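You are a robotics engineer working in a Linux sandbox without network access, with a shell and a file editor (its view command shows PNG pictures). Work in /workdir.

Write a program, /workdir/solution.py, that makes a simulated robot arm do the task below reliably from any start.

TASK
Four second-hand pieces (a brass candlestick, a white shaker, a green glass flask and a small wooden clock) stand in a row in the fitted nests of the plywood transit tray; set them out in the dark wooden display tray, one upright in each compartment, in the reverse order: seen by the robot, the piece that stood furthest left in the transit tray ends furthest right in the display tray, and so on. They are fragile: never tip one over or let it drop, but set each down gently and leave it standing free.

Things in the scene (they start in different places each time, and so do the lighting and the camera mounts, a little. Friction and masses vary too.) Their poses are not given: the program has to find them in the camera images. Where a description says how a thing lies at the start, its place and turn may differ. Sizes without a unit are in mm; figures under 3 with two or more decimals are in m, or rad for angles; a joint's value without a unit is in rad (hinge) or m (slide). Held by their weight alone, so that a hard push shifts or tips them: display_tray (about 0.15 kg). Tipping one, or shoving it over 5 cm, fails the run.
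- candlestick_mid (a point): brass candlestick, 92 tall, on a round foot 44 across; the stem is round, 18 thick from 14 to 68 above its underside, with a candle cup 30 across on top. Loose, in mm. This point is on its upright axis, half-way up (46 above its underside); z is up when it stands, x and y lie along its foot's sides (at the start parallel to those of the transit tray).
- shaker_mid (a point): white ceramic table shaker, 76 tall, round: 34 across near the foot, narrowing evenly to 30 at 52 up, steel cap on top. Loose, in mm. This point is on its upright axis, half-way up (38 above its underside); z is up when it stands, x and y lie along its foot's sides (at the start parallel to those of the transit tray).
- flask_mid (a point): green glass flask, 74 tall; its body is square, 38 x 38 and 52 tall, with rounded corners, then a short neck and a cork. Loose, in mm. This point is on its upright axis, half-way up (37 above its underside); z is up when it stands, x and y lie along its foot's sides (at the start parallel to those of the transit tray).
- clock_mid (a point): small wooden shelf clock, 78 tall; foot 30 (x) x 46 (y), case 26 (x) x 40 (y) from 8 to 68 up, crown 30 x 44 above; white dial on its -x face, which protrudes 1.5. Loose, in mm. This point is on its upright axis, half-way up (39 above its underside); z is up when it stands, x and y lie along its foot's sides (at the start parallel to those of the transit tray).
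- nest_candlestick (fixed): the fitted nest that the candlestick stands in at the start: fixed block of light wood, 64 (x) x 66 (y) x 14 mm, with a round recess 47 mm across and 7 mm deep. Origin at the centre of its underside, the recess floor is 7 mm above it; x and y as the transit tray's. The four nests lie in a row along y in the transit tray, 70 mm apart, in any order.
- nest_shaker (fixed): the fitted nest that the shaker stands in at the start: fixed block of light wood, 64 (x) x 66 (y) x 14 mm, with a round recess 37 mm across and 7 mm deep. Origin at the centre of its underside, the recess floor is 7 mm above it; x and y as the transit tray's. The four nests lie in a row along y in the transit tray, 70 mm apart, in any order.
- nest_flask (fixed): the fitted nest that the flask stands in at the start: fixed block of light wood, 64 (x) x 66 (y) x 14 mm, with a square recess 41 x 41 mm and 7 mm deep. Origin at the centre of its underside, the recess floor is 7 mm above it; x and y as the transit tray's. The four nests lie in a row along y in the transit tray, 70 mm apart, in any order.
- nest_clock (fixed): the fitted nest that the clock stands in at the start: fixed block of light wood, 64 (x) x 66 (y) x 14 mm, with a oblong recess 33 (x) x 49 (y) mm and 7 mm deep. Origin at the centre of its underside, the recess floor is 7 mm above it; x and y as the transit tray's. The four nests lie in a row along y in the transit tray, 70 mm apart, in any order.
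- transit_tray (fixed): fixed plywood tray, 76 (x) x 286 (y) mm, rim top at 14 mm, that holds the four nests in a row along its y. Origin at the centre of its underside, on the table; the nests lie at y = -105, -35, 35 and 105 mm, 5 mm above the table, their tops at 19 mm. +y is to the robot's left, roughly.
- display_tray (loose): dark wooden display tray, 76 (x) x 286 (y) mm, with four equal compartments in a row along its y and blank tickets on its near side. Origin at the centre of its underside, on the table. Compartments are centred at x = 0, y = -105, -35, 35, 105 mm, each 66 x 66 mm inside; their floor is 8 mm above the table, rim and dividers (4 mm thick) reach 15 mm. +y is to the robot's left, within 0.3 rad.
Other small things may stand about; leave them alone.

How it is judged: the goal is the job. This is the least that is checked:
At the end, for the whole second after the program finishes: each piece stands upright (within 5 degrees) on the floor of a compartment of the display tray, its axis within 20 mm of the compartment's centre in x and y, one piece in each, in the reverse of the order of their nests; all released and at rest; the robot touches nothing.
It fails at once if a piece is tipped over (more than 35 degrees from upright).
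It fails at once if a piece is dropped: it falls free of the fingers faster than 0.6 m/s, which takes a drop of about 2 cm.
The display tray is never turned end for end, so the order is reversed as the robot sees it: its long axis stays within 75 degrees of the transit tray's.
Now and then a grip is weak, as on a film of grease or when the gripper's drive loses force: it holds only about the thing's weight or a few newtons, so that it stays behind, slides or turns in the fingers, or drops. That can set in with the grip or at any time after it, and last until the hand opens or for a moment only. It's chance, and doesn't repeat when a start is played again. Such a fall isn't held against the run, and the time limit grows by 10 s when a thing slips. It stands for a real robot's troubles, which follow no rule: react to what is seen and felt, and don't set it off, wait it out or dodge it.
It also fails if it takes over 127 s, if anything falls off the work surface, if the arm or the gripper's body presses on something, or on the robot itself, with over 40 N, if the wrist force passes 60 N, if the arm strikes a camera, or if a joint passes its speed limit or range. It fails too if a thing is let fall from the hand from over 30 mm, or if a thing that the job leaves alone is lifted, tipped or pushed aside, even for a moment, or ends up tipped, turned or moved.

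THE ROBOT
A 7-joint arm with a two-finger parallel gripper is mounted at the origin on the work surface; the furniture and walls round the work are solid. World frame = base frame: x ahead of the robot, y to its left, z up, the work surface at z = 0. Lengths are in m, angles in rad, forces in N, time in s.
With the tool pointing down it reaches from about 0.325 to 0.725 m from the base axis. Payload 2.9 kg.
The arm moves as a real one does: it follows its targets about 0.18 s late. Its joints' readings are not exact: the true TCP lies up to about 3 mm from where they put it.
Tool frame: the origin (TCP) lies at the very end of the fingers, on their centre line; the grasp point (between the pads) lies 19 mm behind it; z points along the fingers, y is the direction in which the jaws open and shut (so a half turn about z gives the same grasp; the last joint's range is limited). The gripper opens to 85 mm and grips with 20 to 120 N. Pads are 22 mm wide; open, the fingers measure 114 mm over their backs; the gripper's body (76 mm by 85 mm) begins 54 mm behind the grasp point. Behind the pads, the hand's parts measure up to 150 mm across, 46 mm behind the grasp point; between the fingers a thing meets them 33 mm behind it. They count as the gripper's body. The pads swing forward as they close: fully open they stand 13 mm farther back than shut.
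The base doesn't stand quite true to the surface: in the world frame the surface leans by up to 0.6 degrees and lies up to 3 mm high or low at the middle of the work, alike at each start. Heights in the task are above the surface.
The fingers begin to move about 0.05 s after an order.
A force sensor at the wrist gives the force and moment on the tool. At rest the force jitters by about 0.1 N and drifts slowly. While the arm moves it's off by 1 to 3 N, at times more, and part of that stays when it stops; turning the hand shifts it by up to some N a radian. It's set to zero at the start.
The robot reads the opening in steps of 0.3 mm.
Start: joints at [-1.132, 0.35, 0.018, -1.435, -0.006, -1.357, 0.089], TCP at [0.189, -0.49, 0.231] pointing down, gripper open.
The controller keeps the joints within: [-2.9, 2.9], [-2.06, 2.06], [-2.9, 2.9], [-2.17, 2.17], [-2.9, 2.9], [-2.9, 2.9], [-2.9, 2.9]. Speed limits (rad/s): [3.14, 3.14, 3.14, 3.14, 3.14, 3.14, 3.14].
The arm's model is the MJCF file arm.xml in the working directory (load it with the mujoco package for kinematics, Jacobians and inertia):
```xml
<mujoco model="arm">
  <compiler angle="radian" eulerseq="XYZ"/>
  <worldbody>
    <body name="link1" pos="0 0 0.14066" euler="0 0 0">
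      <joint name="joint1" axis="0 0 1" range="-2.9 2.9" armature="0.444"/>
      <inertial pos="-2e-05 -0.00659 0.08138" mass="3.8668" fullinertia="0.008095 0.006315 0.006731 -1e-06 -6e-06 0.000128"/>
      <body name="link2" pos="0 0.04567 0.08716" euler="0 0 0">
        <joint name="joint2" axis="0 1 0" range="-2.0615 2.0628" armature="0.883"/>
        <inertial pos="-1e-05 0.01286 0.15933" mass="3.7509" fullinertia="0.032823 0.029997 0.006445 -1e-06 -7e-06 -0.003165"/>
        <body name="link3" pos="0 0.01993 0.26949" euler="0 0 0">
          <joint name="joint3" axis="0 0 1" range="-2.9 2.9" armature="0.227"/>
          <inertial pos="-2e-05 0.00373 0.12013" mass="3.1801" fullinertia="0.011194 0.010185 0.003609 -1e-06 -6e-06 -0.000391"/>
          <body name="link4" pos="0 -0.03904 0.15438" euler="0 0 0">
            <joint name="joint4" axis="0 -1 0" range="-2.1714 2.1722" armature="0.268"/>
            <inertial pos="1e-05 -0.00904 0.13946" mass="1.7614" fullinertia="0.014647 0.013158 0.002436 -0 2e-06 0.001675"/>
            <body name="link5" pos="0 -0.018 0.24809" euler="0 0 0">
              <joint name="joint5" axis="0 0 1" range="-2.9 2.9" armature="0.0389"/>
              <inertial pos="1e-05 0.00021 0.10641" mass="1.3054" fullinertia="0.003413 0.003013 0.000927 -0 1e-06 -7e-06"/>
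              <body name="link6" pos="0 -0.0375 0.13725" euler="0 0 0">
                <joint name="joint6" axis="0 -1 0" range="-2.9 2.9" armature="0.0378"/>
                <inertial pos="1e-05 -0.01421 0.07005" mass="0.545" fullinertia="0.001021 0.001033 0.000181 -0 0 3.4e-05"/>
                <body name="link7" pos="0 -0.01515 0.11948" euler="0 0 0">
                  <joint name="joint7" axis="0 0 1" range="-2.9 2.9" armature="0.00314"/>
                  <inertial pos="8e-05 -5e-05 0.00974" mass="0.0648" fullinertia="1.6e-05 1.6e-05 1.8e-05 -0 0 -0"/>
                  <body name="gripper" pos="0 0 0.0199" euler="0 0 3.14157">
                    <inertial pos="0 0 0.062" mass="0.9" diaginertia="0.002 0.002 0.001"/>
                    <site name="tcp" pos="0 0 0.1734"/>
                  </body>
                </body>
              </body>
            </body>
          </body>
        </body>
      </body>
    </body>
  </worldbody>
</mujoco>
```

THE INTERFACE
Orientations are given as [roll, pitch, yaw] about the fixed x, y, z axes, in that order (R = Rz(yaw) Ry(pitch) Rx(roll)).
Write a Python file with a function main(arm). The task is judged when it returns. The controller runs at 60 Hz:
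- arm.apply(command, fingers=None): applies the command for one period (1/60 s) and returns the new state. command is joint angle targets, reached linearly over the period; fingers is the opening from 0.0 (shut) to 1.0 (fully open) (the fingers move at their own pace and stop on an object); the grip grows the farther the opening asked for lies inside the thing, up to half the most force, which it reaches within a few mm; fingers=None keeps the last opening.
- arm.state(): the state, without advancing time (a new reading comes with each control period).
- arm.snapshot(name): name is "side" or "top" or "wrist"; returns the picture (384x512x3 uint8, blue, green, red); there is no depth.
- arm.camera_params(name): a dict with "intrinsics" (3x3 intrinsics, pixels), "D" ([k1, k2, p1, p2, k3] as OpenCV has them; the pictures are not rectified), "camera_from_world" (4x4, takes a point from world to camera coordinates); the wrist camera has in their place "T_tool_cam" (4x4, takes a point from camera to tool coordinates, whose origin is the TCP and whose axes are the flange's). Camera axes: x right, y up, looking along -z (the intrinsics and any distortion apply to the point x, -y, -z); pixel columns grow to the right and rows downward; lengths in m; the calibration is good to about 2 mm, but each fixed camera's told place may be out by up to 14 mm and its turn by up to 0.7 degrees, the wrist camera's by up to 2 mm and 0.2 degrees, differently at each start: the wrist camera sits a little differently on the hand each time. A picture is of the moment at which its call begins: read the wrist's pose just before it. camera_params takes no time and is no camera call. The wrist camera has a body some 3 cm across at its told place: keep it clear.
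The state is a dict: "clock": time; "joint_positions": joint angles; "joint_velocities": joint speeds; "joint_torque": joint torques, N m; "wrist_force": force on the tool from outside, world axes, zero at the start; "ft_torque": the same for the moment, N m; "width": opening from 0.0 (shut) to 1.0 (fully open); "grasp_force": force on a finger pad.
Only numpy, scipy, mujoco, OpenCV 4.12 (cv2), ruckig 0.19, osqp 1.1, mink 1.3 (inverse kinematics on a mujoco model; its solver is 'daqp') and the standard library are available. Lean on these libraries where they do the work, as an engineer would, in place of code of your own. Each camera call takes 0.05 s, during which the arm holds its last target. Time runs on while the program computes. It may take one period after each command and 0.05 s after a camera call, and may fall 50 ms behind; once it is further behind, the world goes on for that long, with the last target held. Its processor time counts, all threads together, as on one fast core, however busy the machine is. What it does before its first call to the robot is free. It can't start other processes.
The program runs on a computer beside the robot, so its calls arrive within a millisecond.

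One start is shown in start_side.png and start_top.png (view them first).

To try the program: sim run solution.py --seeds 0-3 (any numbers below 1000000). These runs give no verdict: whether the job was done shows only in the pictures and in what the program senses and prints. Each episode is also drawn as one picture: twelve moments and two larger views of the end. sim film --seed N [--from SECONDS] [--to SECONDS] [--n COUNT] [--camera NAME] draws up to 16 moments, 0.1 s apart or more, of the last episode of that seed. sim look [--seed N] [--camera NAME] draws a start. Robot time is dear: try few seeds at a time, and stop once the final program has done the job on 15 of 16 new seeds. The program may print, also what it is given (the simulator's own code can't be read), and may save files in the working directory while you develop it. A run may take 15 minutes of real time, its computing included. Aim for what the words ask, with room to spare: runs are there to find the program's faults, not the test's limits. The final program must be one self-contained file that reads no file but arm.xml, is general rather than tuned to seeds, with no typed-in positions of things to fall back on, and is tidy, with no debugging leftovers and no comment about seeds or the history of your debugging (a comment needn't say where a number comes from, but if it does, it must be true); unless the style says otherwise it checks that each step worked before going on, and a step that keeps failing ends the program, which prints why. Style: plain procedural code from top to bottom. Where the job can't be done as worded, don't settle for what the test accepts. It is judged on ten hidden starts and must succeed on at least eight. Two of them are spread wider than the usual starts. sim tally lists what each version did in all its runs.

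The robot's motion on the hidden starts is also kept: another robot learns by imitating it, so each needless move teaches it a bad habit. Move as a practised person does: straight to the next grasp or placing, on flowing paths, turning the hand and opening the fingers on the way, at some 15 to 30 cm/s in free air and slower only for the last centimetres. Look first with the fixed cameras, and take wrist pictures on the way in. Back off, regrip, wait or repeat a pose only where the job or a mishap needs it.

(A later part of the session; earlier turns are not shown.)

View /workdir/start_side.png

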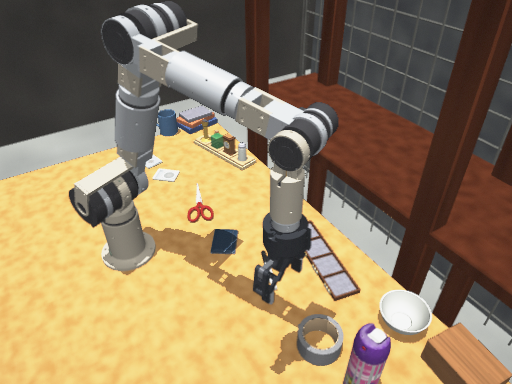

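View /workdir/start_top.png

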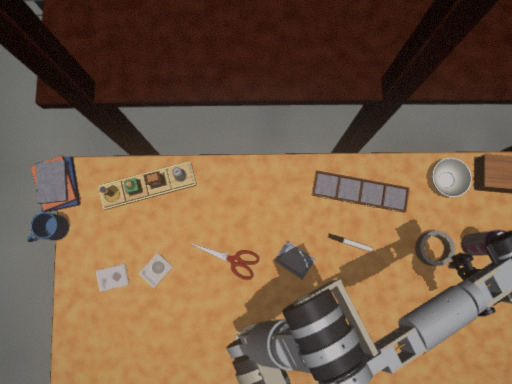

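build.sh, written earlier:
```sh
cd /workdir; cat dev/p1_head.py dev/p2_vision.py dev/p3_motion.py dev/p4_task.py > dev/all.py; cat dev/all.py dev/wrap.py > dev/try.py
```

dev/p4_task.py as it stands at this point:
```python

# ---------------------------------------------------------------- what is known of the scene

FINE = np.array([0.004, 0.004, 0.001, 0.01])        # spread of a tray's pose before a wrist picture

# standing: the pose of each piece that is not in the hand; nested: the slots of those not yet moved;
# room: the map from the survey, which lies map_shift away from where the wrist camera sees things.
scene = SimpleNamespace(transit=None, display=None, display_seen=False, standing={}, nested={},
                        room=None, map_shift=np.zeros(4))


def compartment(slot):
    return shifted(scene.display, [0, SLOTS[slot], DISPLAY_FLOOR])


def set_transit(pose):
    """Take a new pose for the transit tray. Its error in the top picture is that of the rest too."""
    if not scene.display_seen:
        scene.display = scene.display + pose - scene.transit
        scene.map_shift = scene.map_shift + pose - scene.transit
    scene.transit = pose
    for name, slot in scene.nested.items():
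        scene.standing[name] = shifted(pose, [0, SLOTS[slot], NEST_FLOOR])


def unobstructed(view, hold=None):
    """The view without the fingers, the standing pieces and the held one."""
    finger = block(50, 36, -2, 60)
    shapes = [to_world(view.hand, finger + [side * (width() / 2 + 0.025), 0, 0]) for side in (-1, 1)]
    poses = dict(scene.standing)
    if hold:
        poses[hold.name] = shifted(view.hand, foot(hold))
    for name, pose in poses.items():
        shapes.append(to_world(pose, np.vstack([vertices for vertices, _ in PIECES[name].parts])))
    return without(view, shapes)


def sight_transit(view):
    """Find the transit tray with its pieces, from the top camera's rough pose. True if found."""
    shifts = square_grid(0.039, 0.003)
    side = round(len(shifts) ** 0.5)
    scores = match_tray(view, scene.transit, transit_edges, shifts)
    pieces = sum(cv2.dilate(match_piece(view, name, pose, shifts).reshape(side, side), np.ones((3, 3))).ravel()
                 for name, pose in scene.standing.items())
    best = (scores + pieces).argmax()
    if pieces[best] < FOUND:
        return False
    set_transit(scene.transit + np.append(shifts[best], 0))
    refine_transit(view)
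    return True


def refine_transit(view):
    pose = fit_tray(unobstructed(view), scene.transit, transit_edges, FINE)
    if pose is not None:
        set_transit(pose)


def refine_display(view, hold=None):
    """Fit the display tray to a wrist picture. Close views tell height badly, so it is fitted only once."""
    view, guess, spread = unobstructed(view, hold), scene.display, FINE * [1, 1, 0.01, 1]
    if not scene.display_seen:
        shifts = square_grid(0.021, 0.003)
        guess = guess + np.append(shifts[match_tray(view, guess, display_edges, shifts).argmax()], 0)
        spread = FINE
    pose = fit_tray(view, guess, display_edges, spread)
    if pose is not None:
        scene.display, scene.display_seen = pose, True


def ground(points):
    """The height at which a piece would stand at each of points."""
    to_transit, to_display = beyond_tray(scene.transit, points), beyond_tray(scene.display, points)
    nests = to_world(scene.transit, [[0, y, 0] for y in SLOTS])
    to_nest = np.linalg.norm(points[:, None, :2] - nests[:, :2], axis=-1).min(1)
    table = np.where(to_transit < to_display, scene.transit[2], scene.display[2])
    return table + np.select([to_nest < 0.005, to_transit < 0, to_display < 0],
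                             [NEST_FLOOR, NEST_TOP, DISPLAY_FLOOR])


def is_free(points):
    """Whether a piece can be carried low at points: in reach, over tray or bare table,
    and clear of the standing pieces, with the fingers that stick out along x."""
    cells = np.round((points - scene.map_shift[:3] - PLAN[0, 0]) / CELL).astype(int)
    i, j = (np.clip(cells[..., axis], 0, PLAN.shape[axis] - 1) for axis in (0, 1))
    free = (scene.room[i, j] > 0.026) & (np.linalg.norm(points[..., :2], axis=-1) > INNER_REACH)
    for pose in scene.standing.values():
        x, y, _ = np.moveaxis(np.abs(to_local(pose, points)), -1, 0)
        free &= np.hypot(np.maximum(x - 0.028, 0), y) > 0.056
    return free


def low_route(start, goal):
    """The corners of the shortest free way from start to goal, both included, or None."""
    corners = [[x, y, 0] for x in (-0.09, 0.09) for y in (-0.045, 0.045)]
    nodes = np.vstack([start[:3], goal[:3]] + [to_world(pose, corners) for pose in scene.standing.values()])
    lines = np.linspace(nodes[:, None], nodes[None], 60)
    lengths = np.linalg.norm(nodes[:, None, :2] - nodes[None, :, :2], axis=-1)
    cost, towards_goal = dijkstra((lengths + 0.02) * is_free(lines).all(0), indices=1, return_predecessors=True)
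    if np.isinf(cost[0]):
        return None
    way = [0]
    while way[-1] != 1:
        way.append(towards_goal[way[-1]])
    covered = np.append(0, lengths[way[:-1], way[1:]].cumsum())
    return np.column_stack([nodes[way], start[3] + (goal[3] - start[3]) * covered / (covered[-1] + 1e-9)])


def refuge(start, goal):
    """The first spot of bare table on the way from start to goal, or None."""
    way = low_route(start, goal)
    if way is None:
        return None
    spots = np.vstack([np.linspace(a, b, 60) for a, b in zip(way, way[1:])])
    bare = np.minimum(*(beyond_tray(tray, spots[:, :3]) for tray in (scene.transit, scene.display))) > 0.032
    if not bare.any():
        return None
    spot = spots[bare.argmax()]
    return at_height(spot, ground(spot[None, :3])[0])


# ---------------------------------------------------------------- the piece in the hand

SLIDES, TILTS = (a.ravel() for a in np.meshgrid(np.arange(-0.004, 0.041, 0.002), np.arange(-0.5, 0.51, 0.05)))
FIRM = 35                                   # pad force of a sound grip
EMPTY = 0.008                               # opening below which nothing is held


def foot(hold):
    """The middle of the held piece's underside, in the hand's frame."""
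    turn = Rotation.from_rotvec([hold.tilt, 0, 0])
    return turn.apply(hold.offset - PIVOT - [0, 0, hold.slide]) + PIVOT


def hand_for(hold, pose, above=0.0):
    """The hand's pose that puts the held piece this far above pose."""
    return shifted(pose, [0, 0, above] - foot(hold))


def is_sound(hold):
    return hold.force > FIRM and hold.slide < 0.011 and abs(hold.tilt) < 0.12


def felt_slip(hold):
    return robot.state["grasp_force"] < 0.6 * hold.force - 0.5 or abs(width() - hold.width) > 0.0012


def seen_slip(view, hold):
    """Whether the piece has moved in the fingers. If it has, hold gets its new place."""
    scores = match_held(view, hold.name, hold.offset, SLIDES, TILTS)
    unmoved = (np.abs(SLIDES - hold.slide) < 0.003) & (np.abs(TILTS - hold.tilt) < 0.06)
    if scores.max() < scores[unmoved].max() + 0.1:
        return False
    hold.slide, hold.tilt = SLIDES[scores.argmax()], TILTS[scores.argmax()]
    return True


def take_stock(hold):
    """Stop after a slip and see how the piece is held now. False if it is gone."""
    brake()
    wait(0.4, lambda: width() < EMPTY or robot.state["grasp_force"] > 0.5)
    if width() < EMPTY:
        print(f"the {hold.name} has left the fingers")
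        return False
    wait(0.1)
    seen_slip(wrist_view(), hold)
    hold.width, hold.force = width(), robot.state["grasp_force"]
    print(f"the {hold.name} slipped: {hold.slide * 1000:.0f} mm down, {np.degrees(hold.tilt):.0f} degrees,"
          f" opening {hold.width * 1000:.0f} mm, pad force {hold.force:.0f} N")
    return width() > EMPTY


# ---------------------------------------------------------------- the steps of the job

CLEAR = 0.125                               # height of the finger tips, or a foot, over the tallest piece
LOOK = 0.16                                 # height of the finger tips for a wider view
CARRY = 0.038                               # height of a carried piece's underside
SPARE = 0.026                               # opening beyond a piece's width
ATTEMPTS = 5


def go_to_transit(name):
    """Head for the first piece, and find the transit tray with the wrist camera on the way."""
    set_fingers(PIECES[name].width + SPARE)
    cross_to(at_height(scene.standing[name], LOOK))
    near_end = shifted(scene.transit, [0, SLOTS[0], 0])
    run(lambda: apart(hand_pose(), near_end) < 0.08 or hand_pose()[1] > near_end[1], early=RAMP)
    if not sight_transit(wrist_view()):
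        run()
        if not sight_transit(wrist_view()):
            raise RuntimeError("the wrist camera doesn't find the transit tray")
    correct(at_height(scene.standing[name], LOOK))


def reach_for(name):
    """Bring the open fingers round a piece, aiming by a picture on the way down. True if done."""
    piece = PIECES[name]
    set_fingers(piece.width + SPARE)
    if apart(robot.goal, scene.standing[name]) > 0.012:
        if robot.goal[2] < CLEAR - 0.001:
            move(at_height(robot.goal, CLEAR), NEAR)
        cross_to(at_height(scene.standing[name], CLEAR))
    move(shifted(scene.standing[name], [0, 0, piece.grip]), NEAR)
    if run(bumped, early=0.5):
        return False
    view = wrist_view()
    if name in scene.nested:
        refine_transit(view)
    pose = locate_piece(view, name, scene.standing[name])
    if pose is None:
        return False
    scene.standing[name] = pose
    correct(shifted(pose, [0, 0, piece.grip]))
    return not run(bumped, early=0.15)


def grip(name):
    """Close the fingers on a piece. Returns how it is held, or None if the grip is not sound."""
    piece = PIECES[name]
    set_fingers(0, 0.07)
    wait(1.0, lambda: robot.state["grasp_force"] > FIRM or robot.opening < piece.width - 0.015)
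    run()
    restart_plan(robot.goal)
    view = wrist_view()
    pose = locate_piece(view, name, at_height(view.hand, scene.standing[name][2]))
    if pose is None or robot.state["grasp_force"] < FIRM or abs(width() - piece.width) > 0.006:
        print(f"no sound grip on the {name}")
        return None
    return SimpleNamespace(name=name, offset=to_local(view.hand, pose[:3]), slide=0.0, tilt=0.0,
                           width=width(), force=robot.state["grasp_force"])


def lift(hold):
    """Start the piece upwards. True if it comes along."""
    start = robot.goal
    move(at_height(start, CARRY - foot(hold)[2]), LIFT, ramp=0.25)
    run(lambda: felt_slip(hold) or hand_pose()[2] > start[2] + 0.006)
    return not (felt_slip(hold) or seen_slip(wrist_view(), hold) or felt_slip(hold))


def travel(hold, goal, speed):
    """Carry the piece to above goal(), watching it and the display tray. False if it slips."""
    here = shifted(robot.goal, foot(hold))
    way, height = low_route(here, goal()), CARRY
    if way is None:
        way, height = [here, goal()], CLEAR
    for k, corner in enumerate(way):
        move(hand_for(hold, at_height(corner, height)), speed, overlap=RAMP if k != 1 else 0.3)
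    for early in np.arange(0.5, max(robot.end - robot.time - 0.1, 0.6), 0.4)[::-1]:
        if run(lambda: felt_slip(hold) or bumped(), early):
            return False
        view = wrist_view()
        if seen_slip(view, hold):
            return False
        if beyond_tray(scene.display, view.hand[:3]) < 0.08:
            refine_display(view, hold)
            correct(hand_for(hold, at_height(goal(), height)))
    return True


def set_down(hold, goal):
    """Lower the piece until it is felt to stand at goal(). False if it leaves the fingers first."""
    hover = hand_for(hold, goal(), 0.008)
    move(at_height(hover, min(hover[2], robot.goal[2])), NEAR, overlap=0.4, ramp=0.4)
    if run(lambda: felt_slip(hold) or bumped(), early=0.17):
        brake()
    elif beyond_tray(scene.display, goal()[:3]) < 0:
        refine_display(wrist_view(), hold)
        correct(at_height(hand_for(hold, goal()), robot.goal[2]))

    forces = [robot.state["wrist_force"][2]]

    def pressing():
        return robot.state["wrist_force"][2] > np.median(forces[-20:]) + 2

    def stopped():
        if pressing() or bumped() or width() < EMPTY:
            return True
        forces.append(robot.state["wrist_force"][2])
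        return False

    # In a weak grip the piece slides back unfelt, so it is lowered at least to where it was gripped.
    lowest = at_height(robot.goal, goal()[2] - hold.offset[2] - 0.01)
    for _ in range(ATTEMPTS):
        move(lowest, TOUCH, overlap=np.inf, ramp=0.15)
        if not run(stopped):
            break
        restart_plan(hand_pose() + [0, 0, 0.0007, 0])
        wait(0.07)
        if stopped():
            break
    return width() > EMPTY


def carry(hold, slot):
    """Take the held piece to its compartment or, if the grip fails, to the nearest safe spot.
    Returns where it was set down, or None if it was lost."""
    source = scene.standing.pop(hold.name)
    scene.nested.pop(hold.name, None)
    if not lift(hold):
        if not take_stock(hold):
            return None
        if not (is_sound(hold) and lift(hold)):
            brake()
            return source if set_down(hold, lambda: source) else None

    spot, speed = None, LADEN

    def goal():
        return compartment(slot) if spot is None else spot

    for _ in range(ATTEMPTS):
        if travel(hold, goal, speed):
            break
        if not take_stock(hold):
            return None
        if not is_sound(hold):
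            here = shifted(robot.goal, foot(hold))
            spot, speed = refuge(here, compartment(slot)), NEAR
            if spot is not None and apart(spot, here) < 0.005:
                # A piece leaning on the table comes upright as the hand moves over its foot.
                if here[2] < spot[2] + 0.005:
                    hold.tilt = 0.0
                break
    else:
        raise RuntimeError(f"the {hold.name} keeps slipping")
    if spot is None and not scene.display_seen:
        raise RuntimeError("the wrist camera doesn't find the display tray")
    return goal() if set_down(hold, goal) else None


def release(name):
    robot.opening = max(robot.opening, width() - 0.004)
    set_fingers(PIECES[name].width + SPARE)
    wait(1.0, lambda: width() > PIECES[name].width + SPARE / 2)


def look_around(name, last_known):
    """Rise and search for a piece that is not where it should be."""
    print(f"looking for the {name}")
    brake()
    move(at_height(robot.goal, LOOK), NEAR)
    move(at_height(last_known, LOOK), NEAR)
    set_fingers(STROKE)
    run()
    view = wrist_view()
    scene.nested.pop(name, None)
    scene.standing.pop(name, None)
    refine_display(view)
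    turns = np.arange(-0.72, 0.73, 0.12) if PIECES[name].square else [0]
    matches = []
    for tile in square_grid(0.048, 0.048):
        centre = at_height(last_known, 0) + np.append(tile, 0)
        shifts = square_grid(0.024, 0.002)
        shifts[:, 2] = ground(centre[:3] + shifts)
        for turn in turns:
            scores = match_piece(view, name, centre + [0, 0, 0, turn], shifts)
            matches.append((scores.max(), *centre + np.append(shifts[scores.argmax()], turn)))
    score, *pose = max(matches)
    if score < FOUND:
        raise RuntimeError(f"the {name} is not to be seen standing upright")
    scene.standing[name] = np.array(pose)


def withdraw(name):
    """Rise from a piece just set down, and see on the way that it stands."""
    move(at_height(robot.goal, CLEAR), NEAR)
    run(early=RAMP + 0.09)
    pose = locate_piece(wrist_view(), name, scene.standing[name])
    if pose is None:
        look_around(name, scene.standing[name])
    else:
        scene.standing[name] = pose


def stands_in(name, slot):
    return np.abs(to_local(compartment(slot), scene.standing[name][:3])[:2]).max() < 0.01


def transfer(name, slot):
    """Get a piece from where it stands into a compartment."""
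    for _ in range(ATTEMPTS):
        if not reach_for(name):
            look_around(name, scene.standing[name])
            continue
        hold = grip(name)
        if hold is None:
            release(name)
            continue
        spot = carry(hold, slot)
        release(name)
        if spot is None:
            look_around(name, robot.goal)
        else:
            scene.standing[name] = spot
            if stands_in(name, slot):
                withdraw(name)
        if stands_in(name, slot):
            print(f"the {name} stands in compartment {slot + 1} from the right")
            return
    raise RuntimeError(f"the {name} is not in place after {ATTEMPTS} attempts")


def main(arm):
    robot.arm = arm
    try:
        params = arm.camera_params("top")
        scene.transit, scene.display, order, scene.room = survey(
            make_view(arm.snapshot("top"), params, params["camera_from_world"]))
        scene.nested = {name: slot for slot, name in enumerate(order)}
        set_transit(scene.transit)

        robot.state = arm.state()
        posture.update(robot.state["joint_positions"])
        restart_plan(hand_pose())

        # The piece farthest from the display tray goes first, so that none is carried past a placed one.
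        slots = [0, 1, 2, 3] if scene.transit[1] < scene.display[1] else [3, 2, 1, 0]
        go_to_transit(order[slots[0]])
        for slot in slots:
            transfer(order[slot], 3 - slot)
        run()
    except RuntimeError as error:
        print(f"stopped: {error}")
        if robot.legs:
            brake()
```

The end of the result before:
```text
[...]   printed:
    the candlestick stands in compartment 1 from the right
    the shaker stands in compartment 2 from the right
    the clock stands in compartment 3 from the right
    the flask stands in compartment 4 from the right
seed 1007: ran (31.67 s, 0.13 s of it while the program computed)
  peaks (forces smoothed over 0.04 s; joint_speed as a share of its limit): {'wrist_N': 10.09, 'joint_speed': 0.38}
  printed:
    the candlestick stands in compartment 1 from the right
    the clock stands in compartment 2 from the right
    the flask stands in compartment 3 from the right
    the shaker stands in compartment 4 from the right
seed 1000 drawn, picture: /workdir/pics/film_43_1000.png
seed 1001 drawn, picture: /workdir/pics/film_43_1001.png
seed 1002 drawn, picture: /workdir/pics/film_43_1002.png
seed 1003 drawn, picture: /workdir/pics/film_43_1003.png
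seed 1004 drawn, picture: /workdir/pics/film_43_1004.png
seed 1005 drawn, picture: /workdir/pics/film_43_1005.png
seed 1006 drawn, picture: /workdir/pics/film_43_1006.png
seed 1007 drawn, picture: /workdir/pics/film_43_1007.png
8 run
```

```bash
cd /workdir; sim run solution.py --seeds 1008-1015 | grep -v -e 'stands in' -e printed -e drawn; cat > dev/verify.py <<'E'
import cv2,numpy as np,glob,subprocess,sys
for name,seeds in (('m.png',range(1000,1008)),('m1.png',range(1008,1016))):
    T=[]
    for s in seeds:
        a=cv2.imread(subprocess.run(['sim','look','--seed',str(s),'--camera','top'],capture_output=True,text=True).stdout.split()[-1])
        f=cv2.imread(glob.glob(f'pics/film_*_{s}.png')[0]);e=cv2.resize(f[675:,600:],(512,384))
        c=lambda x:cv2.resize(x[135:250,70:440],None,fx=1.9,fy=1.9,interpolation=cv2.INTER_CUBIC)
        l=np.vstack([c(a),c(e)]);w=cv2.resize(f[675:,170:450],(270,l.shape[0]));o=np.hstack([l,w]);cv2.putText(o,str(s),(5,20),0,.7,(255,255,255),2);T.append(o)
    cv2.imwrite(name,np.vstack([np.hstack(T[i:i+2]) for i in range(0,8,2)]))
E
python dev/verify.py; sim tally | tail -5
```

View /workdir/m.png

View /workdir/m1.png

```text
seed 1008: ran (33.94 s, 0.21 s of it while the program computed)
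  peaks (forces smoothed over 0.04 s; joint_speed as a share of its limit): {'wrist_N': 10.0, 'joint_speed': 0.38}
    the clock slipped: 0 mm down, 0 degrees, opening 29 mm, pad force 59 N
seed 1009: ran (9.57 s, 1.22 s of it while the program computed)
  peaks (forces smoothed over 0.04 s; joint_speed as a share of its limit): {'wrist_N': 9.74, 'joint_speed': 0.34}
    the clock slipped: 6 mm down, -0 degrees, opening 30 mm, pad force 5 N
    no sound grip on the clock
    looking for the clock
    stopped: the clock is not to be seen standing upright
seed 1010: ran (29.16 s, 0.21 s of it while the program computed)
  peaks (forces smoothed over 0.04 s; joint_speed as a share of its limit): {'wrist_N': 12.39, 'joint_speed': 0.38}
    looking for the shaker
seed 1011: ran (35.41 s, 0.24 s of it while the program computed)
  peaks (forces smoothed over 0.04 s; joint_speed as a share of its limit): {'wrist_N': 9.03, 'joint_speed': 0.38}
seed 1012: ran (31.22 s, 0.27 s of it while the program computed)
  peaks (forces smoothed over 0.04 s; joint_speed as a share of its limit): {'wrist_N': 9.03, 'joint_speed': 0.3}
seed 1013: ran (33.17 s, 0.18 s of it while the program computed)
  peaks (forces smoothed over 0.04 s; joint_speed as a share of its limit): {'wrist_N': 9.82, 'joint_speed': 0.32}
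seed 1014: ran (34.04 s, 0.17 s of it while the program computed)
  peaks (forces smoothed over 0.04 s; joint_speed as a share of its limit): {'wrist_N': 11.92, 'joint_speed': 0.38}
seed 1015: ran (34.96 s, 0.12 s of it while the program computed)
  peaks (forces smoothed over 0.04 s; joint_speed as a share of its limit): {'wrist_N': 10.27, 'joint_speed': 0.38}
8 run
version 8, dev/inj.py: 3 runs, on seeds 106,117,124; peak wrist force 15 N, highest fall 32 mm, largest shift of a thing to be left alone 0 mm
version 9, dev/try.py: 4 runs, on seeds 302,336,353,364; peak wrist force 12 N, highest fall 0 mm, largest shift of a thing to be left alone 0 mm
version 10, dev/try.py: 4 runs, on seeds 124,336,353,364; peak wrist force 11 N, highest fall 0 mm, largest shift of a thing to be left alone 0 mm
version 11, dev/try.py: 2 runs, on seeds 124,364; peak wrist force 11 N, highest fall 0 mm, largest shift of a thing to be left alone 0 mm
version 12, solution.py as it stands: 16 runs, on seeds 1000-1015; peak wrist force 12 N, highest fall 5 mm, largest shift of a thing to be left alone 0 mm
```

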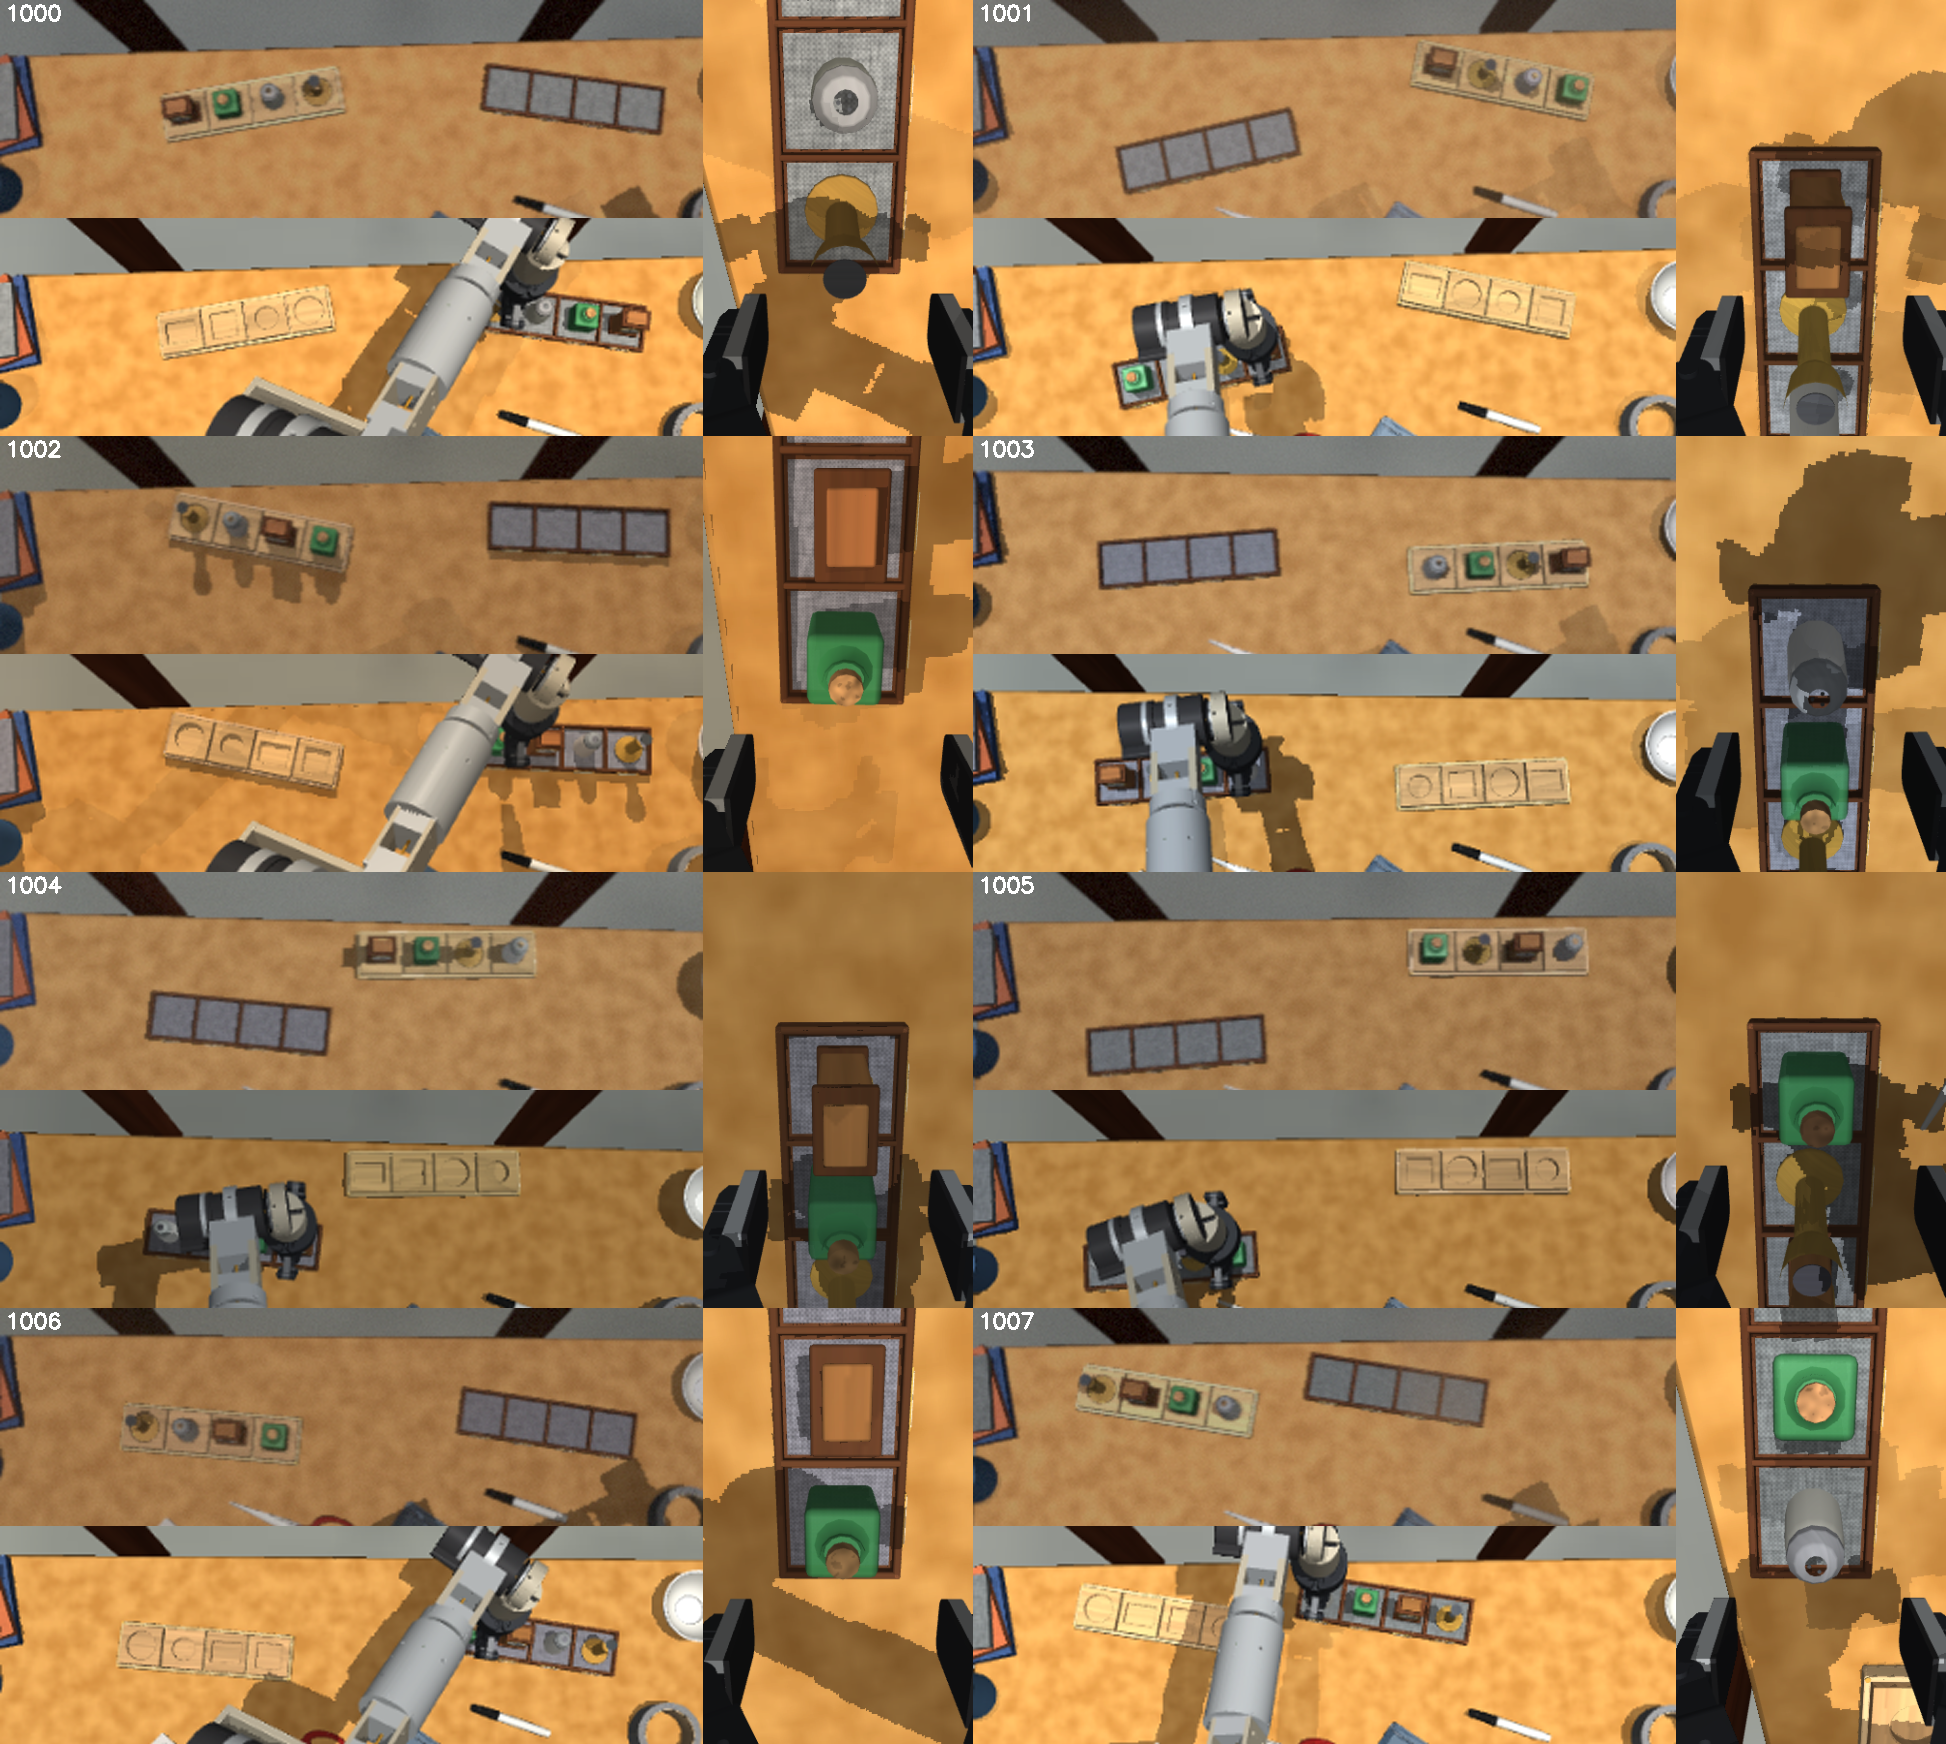

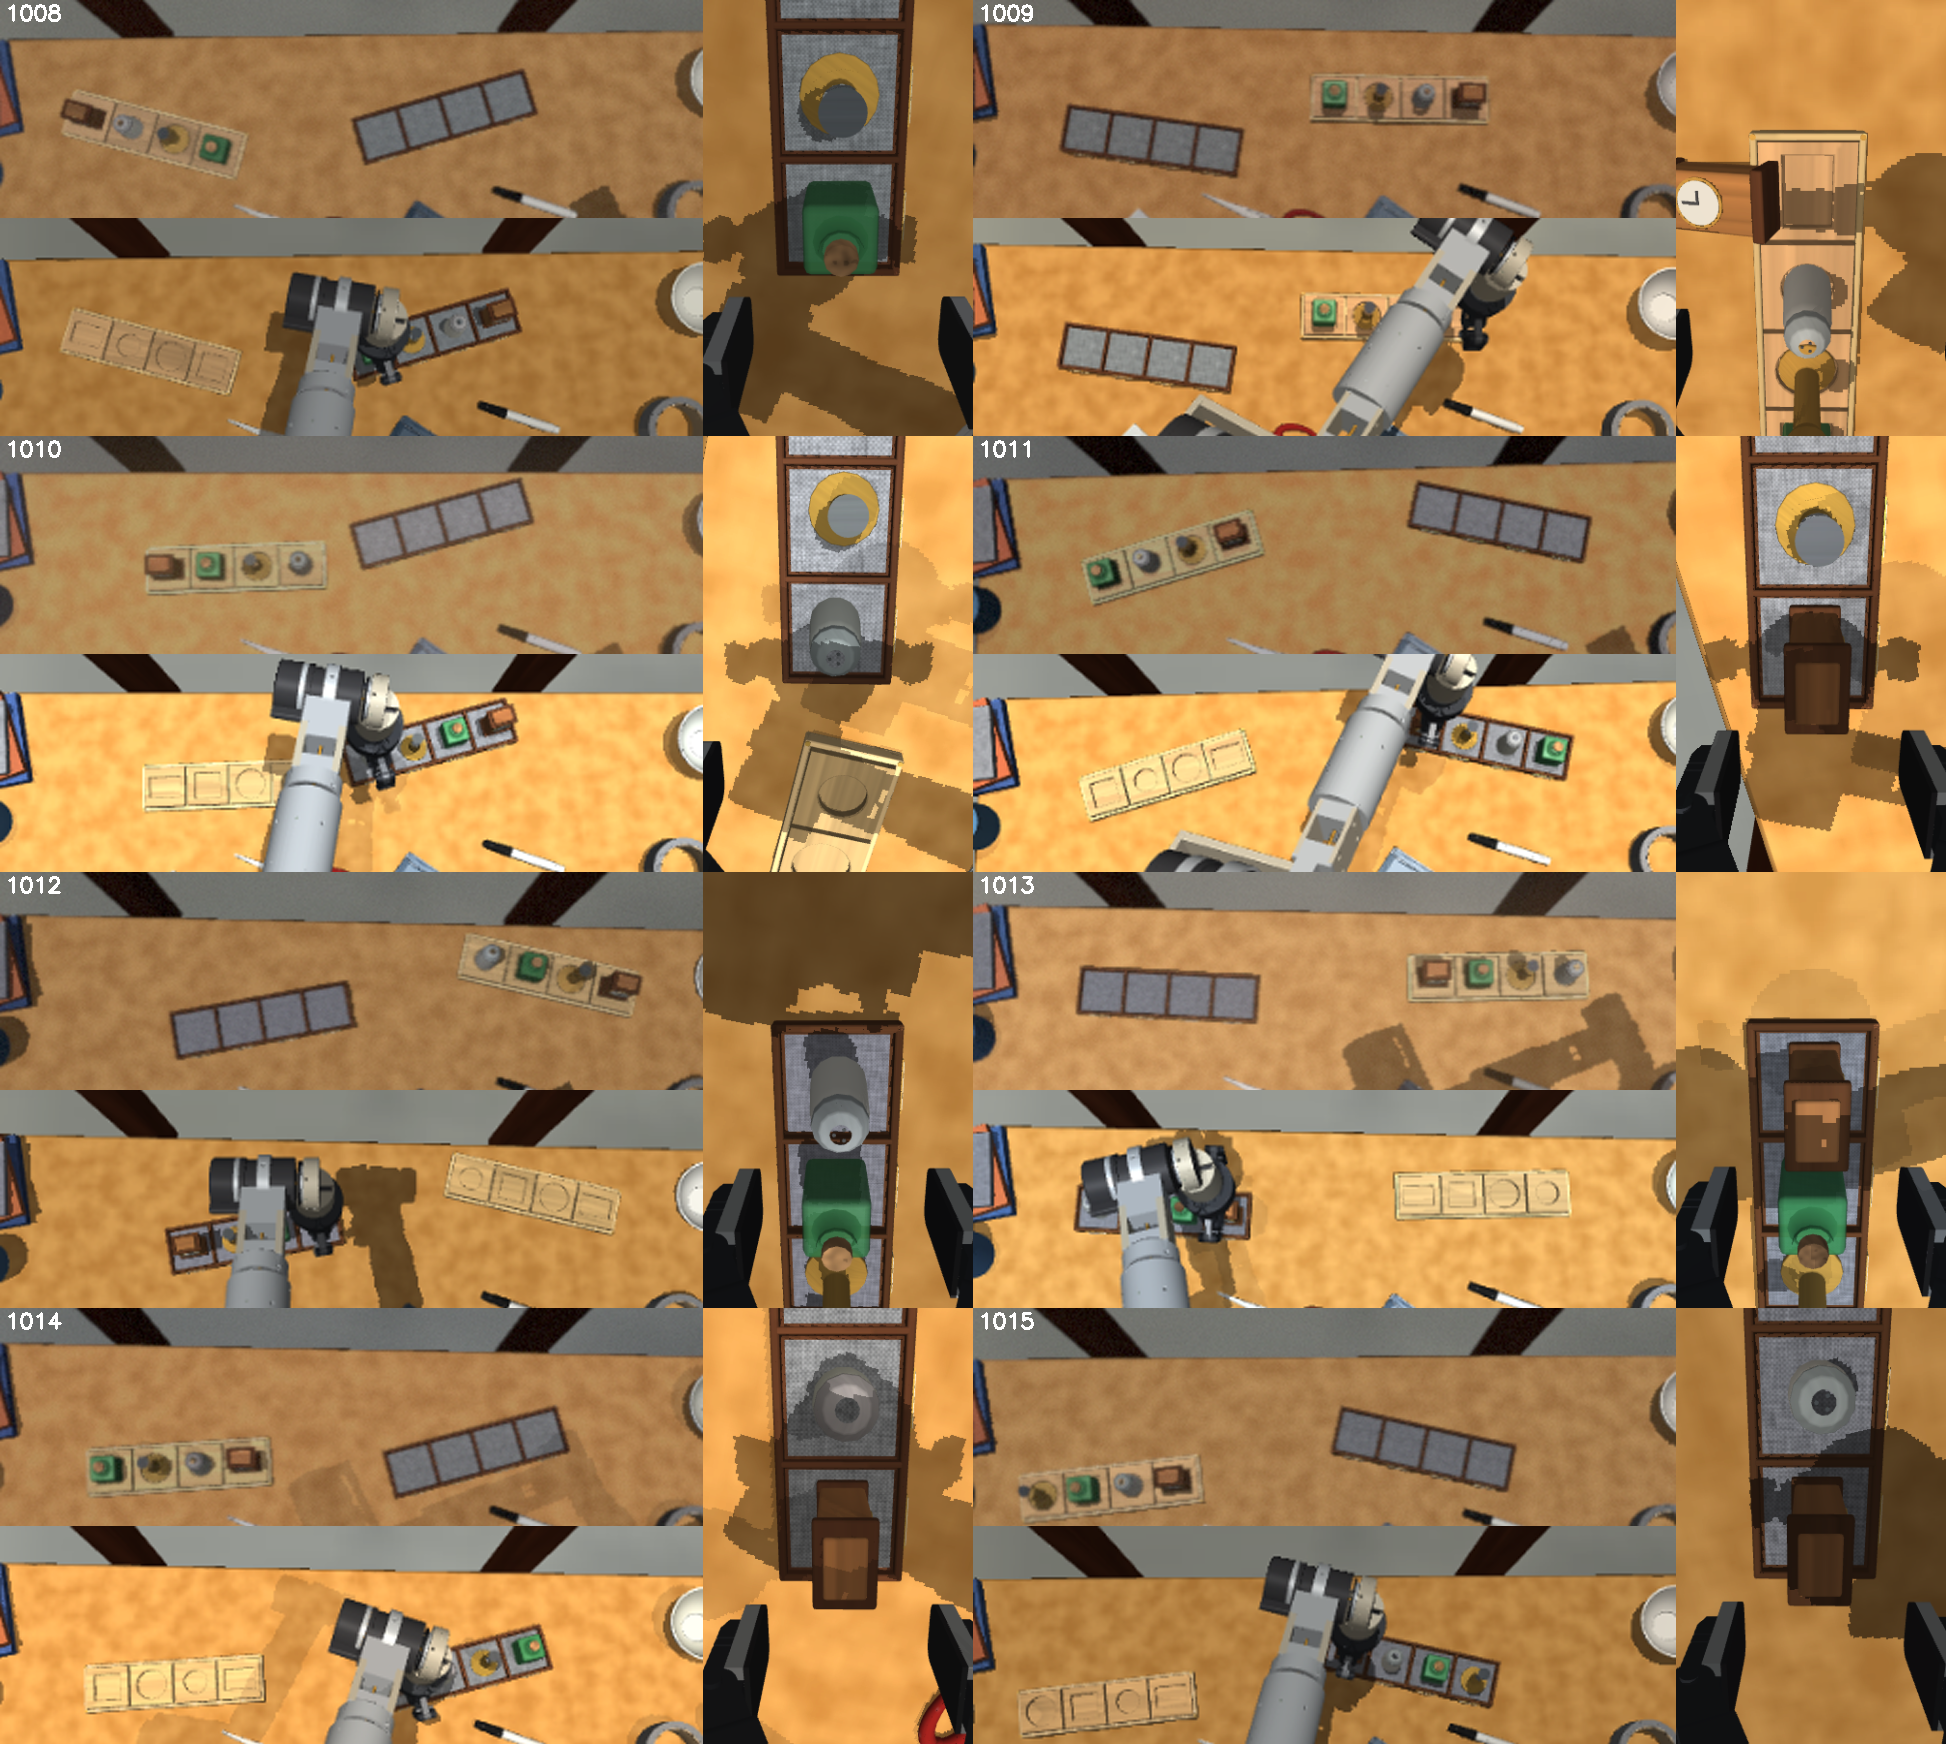

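```bash
cd /workdir; f=$(sim film --seed 1009 --from 2.8 --to 5.8 --n 16 --camera wrist | awk '{print $2}'); cp $f m.png;  f=$(sim film --seed 1010 --from 24.0 --to 27.3 --n 12 --camera wrist | awk '{print $2}'); cp $f m1.png
```

View /workdir/m.png

View /workdir/m1.png

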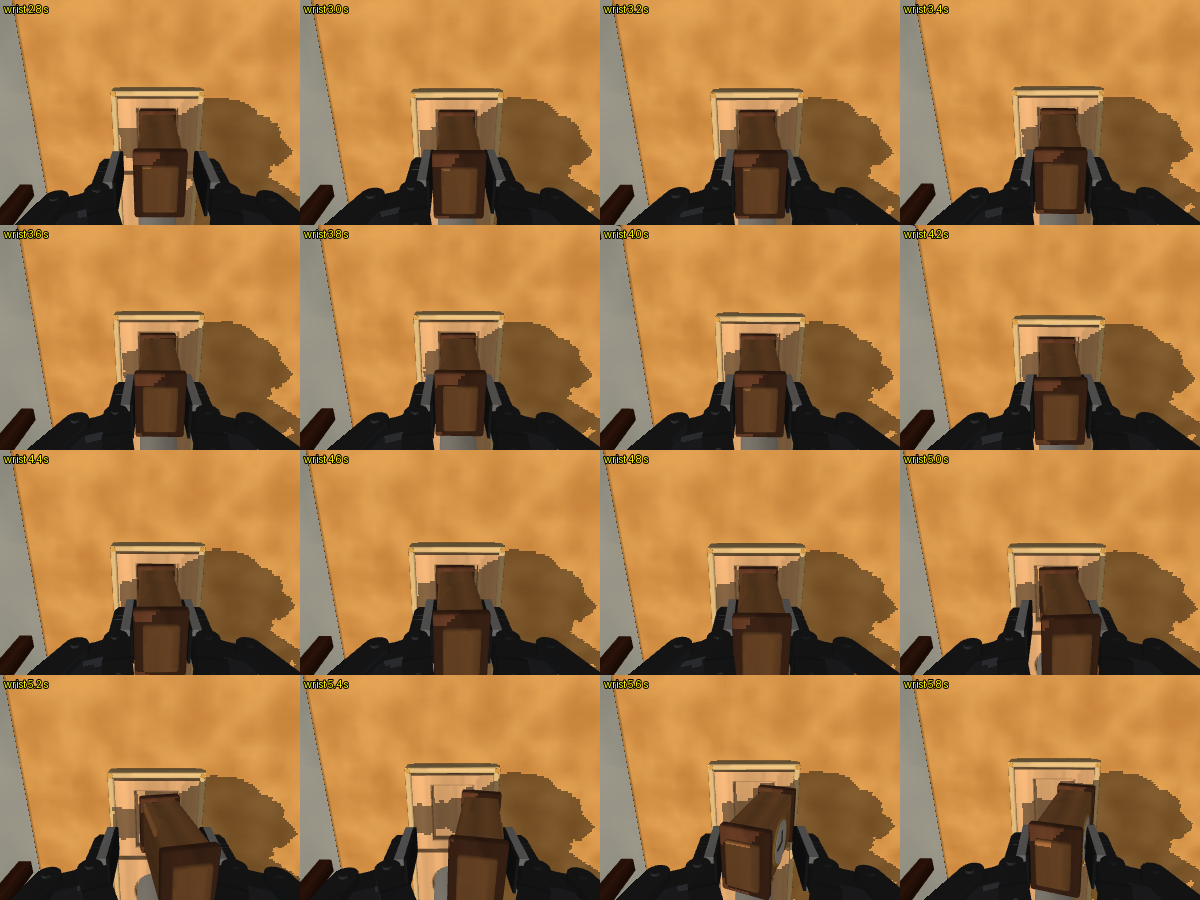

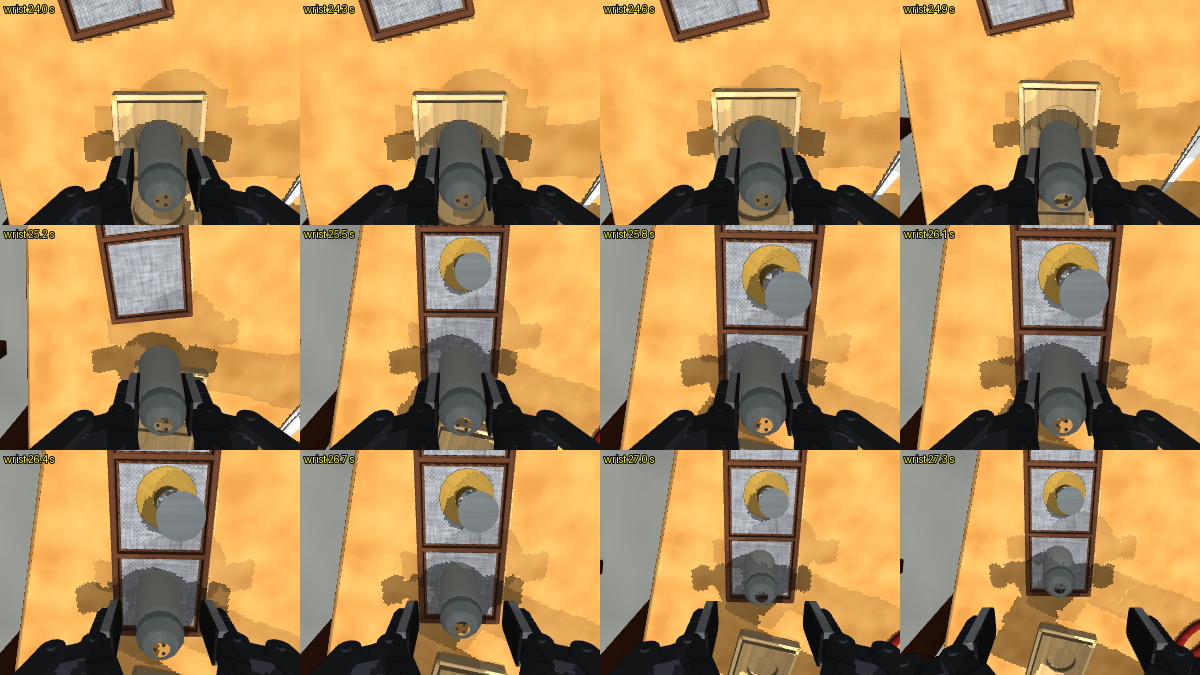

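```bash
cd /workdir; python - <<'E'
exec(open('dev/sub.py').read())
sub('dev/p4_task.py',
('''        return None
    return SimpleNamespace(name=name, offset''','''        return None
    scene.standing[name] = pose
    return SimpleNamespace(name=name, offset'''),
('''            brake()
            return source if''','''            brake()
            hold.tilt = 0.0                 # so the hand goes back to just where it gripped
            return source if'''),
('''    # In a weak grip the piece slides back unfelt, so it is lowered at least to where it was gripped.
    lowest = at_height(robot.goal, goal()[2] - hold.offset[2] - 0.01)''','''    # In a weak grip the piece slides back unfelt, so the hand goes just past the height it gripped at.
    beyond = 0.01 if robot.state["grasp_force"] > FIRM else 0.003
    lowest = at_height(robot.goal, goal()[2] - hold.offset[2] - beyond)'''),
('''def release(name):
    robot.opening = max(robot.opening, width() - 0.004)
    set_fingers(PIECES[name].width + SPARE)
    wait(1.0, lambda: width() > PIECES[name].width + SPARE / 2)
''','''def release(name, spare=SPARE, rate=0.1):
    robot.opening = max(robot.opening, width() - 0.004)
    set_fingers(PIECES[name].width + spare, rate)
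    wait(1.0, lambda: width() > PIECES[name].width + spare / 2)


def loosen(name):
    """Get ready for a new grip, with the fingers so close that a piece on an edge can't topple."""
    release(name, 0.007, 0.04)
    move(at_height(robot.goal, scene.standing[name][2] + PIECES[name].grip), LIFT, ramp=0.25)
    run(bumped)
    brake()
'''))
s=open('dev/p4_task.py').read()
i=s.index("    for _ in range(ATTEMPTS):\n        if not reach_for");j=s.index('            print(f"the {name} stands in')
s=s[:i]+'''    between_fingers = False
    for _ in range(ATTEMPTS):
        if not (between_fingers or reach_for(name)):
            look_around(name, scene.standing[name])
            continue
        between_fingers = False
        hold = grip(name)
        if hold is None:
            release(name, rate=0.04)
            continue
        spot = carry(hold, slot)
        if spot is None:
            release(name)
            look_around(name, robot.goal)
        else:
            scene.standing[name] = spot
            if stands_in(name, slot):
                release(name)
                withdraw(name)
            else:
                loosen(name)
                between_fingers = True
        if stands_in(name, slot):
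'''+s[j:]
open('dev/p4_task.py','w').write(s)
E
cat > dev/inject2.py <<'E'

_main2=main
def main(arm):
    # report a weak grip once the piece is out of its nest, and aim the return off to one side
    OFF=[(.003,0),(-.003,0),(0,.0035),(.003,-.003)]
    st={'t':None,'n':[],'w':0}
    _grip=grip
    def g(name):
        h=_grip(name)
        if h and name not in st['n']:
            o=OFF[len(st['n'])] if name!='clock' else (.003,0);st['n'].append(name);st['t']=robot.state['clock'];st['w']=h.width
            scene.standing[name]=shifted(scene.standing[name],[*o,0]);print('inject',name,o,'at %.1f'%st['t'])
        return h
    globals()['grip']=g
    class W:
        def apply(s,q,f=None):
            r=dict(arm.apply(q,f))
            if st['t'] is not None:
                if f*STROKE>st['w']+.002 and r['clock']>st['t']+.5: st['t']=None
                elif r['clock']>st['t']+.36: r['grasp_force']=min(r['grasp_force'],8.)
            return r
        def __getattr__(s,n): return getattr(arm,n)
    _main2(W())
E
sh dev/build.sh; cat dev/try.py dev/inject2.py > dev/inj.py; sim run dev/inj.py --seeds 1009,1010
```

```text
seed 1009: ran (43.45 s, 0.33 s of it while the program computed)
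  peaks (forces smoothed over 0.04 s; joint_speed as a share of its limit): {'wrist_N': 11.3, 'joint_speed': 0.34}
  printed:
    inject clock (0.003, 0) at 3.2
    the clock slipped: 0 mm down, 0 degrees, opening 29 mm, pad force 8 N
    the clock stands in compartment 4 from the right
    inject shaker (-0.003, 0) at 14.2
    the shaker slipped: 0 mm down, 0 degrees, opening 28 mm, pad force 8 N
    the shaker stands in compartment 3 from the right
    inject candlestick (0, 0.0035) at 24.0
    the candlestick slipped: 0 mm down, 0 degrees, opening 27 mm, pad force 8 N
    no sound grip on the candlestick
    the candlestick slipped: 0 mm down, 0 degrees, opening 29 mm, pad force 7 N
    the candlestick stands in compartment 2 from the right
    inject flask (0.003, -0.003) at 35.8
    the flask slipped: 0 mm down, 0 degrees, opening 37 mm, pad force 8 N
    the flask stands in compartment 1 from the right
    offsets mm {'cl': [5.0, 101.0], 'sh': [0.0, 32.0], 'ca': [2.0, -36.0], 'fl': [0.0, -110.0]}
    /workdir/dev/log_219983769.pkl
seed 1010: ran (39.94 s, 0.36 s of it while the program computed)
  peaks (forces smoothed over 0.04 s; joint_speed as a share of its limit): {'wrist_N': 17.64, 'joint_speed': 0.38}
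  printed:
    inject clock (0.003, 0) at 4.8
    the clock slipped: 0 mm down, 0 degrees, opening 29 mm, pad force 8 N
    the clock stands in compartment 1 from the right
    inject flask (-0.003, 0) at 15.1
    the flask slipped: 0 mm down, 0 degrees, opening 37 mm, pad force 8 N
    the flask slipped: 0 mm down, 0 degrees, opening 38 mm, pad force 66 N
    the flask stands in compartment 2 from the right
    inject candlestick (0, 0.0035) at 24.6
    the candlestick slipped: 0 mm down, 0 degrees, opening 27 mm, pad force 8 N
    the candlestick stands in compartment 3 from the right
    inject shaker (0.003, -0.003) at 32.2
    the shaker slipped: 0 mm down, 0 degrees, opening 28 mm, pad force 8 N
    looking for the shaker
    the shaker stands in compartment 4 from the right
    offsets mm {'cl': [-5.0, -102.0], 'fl': [-5.0, -30.0], 'ca': [-4.0, 37.0], 'sh': [2.0, 102.0]}
    /workdir/dev/log_219998678.pkl
seed 1009 drawn, picture: /workdir/pics/film_53_1009.png
seed 1010 drawn, picture: /workdir/pics/film_53_1010.png
2 run
```

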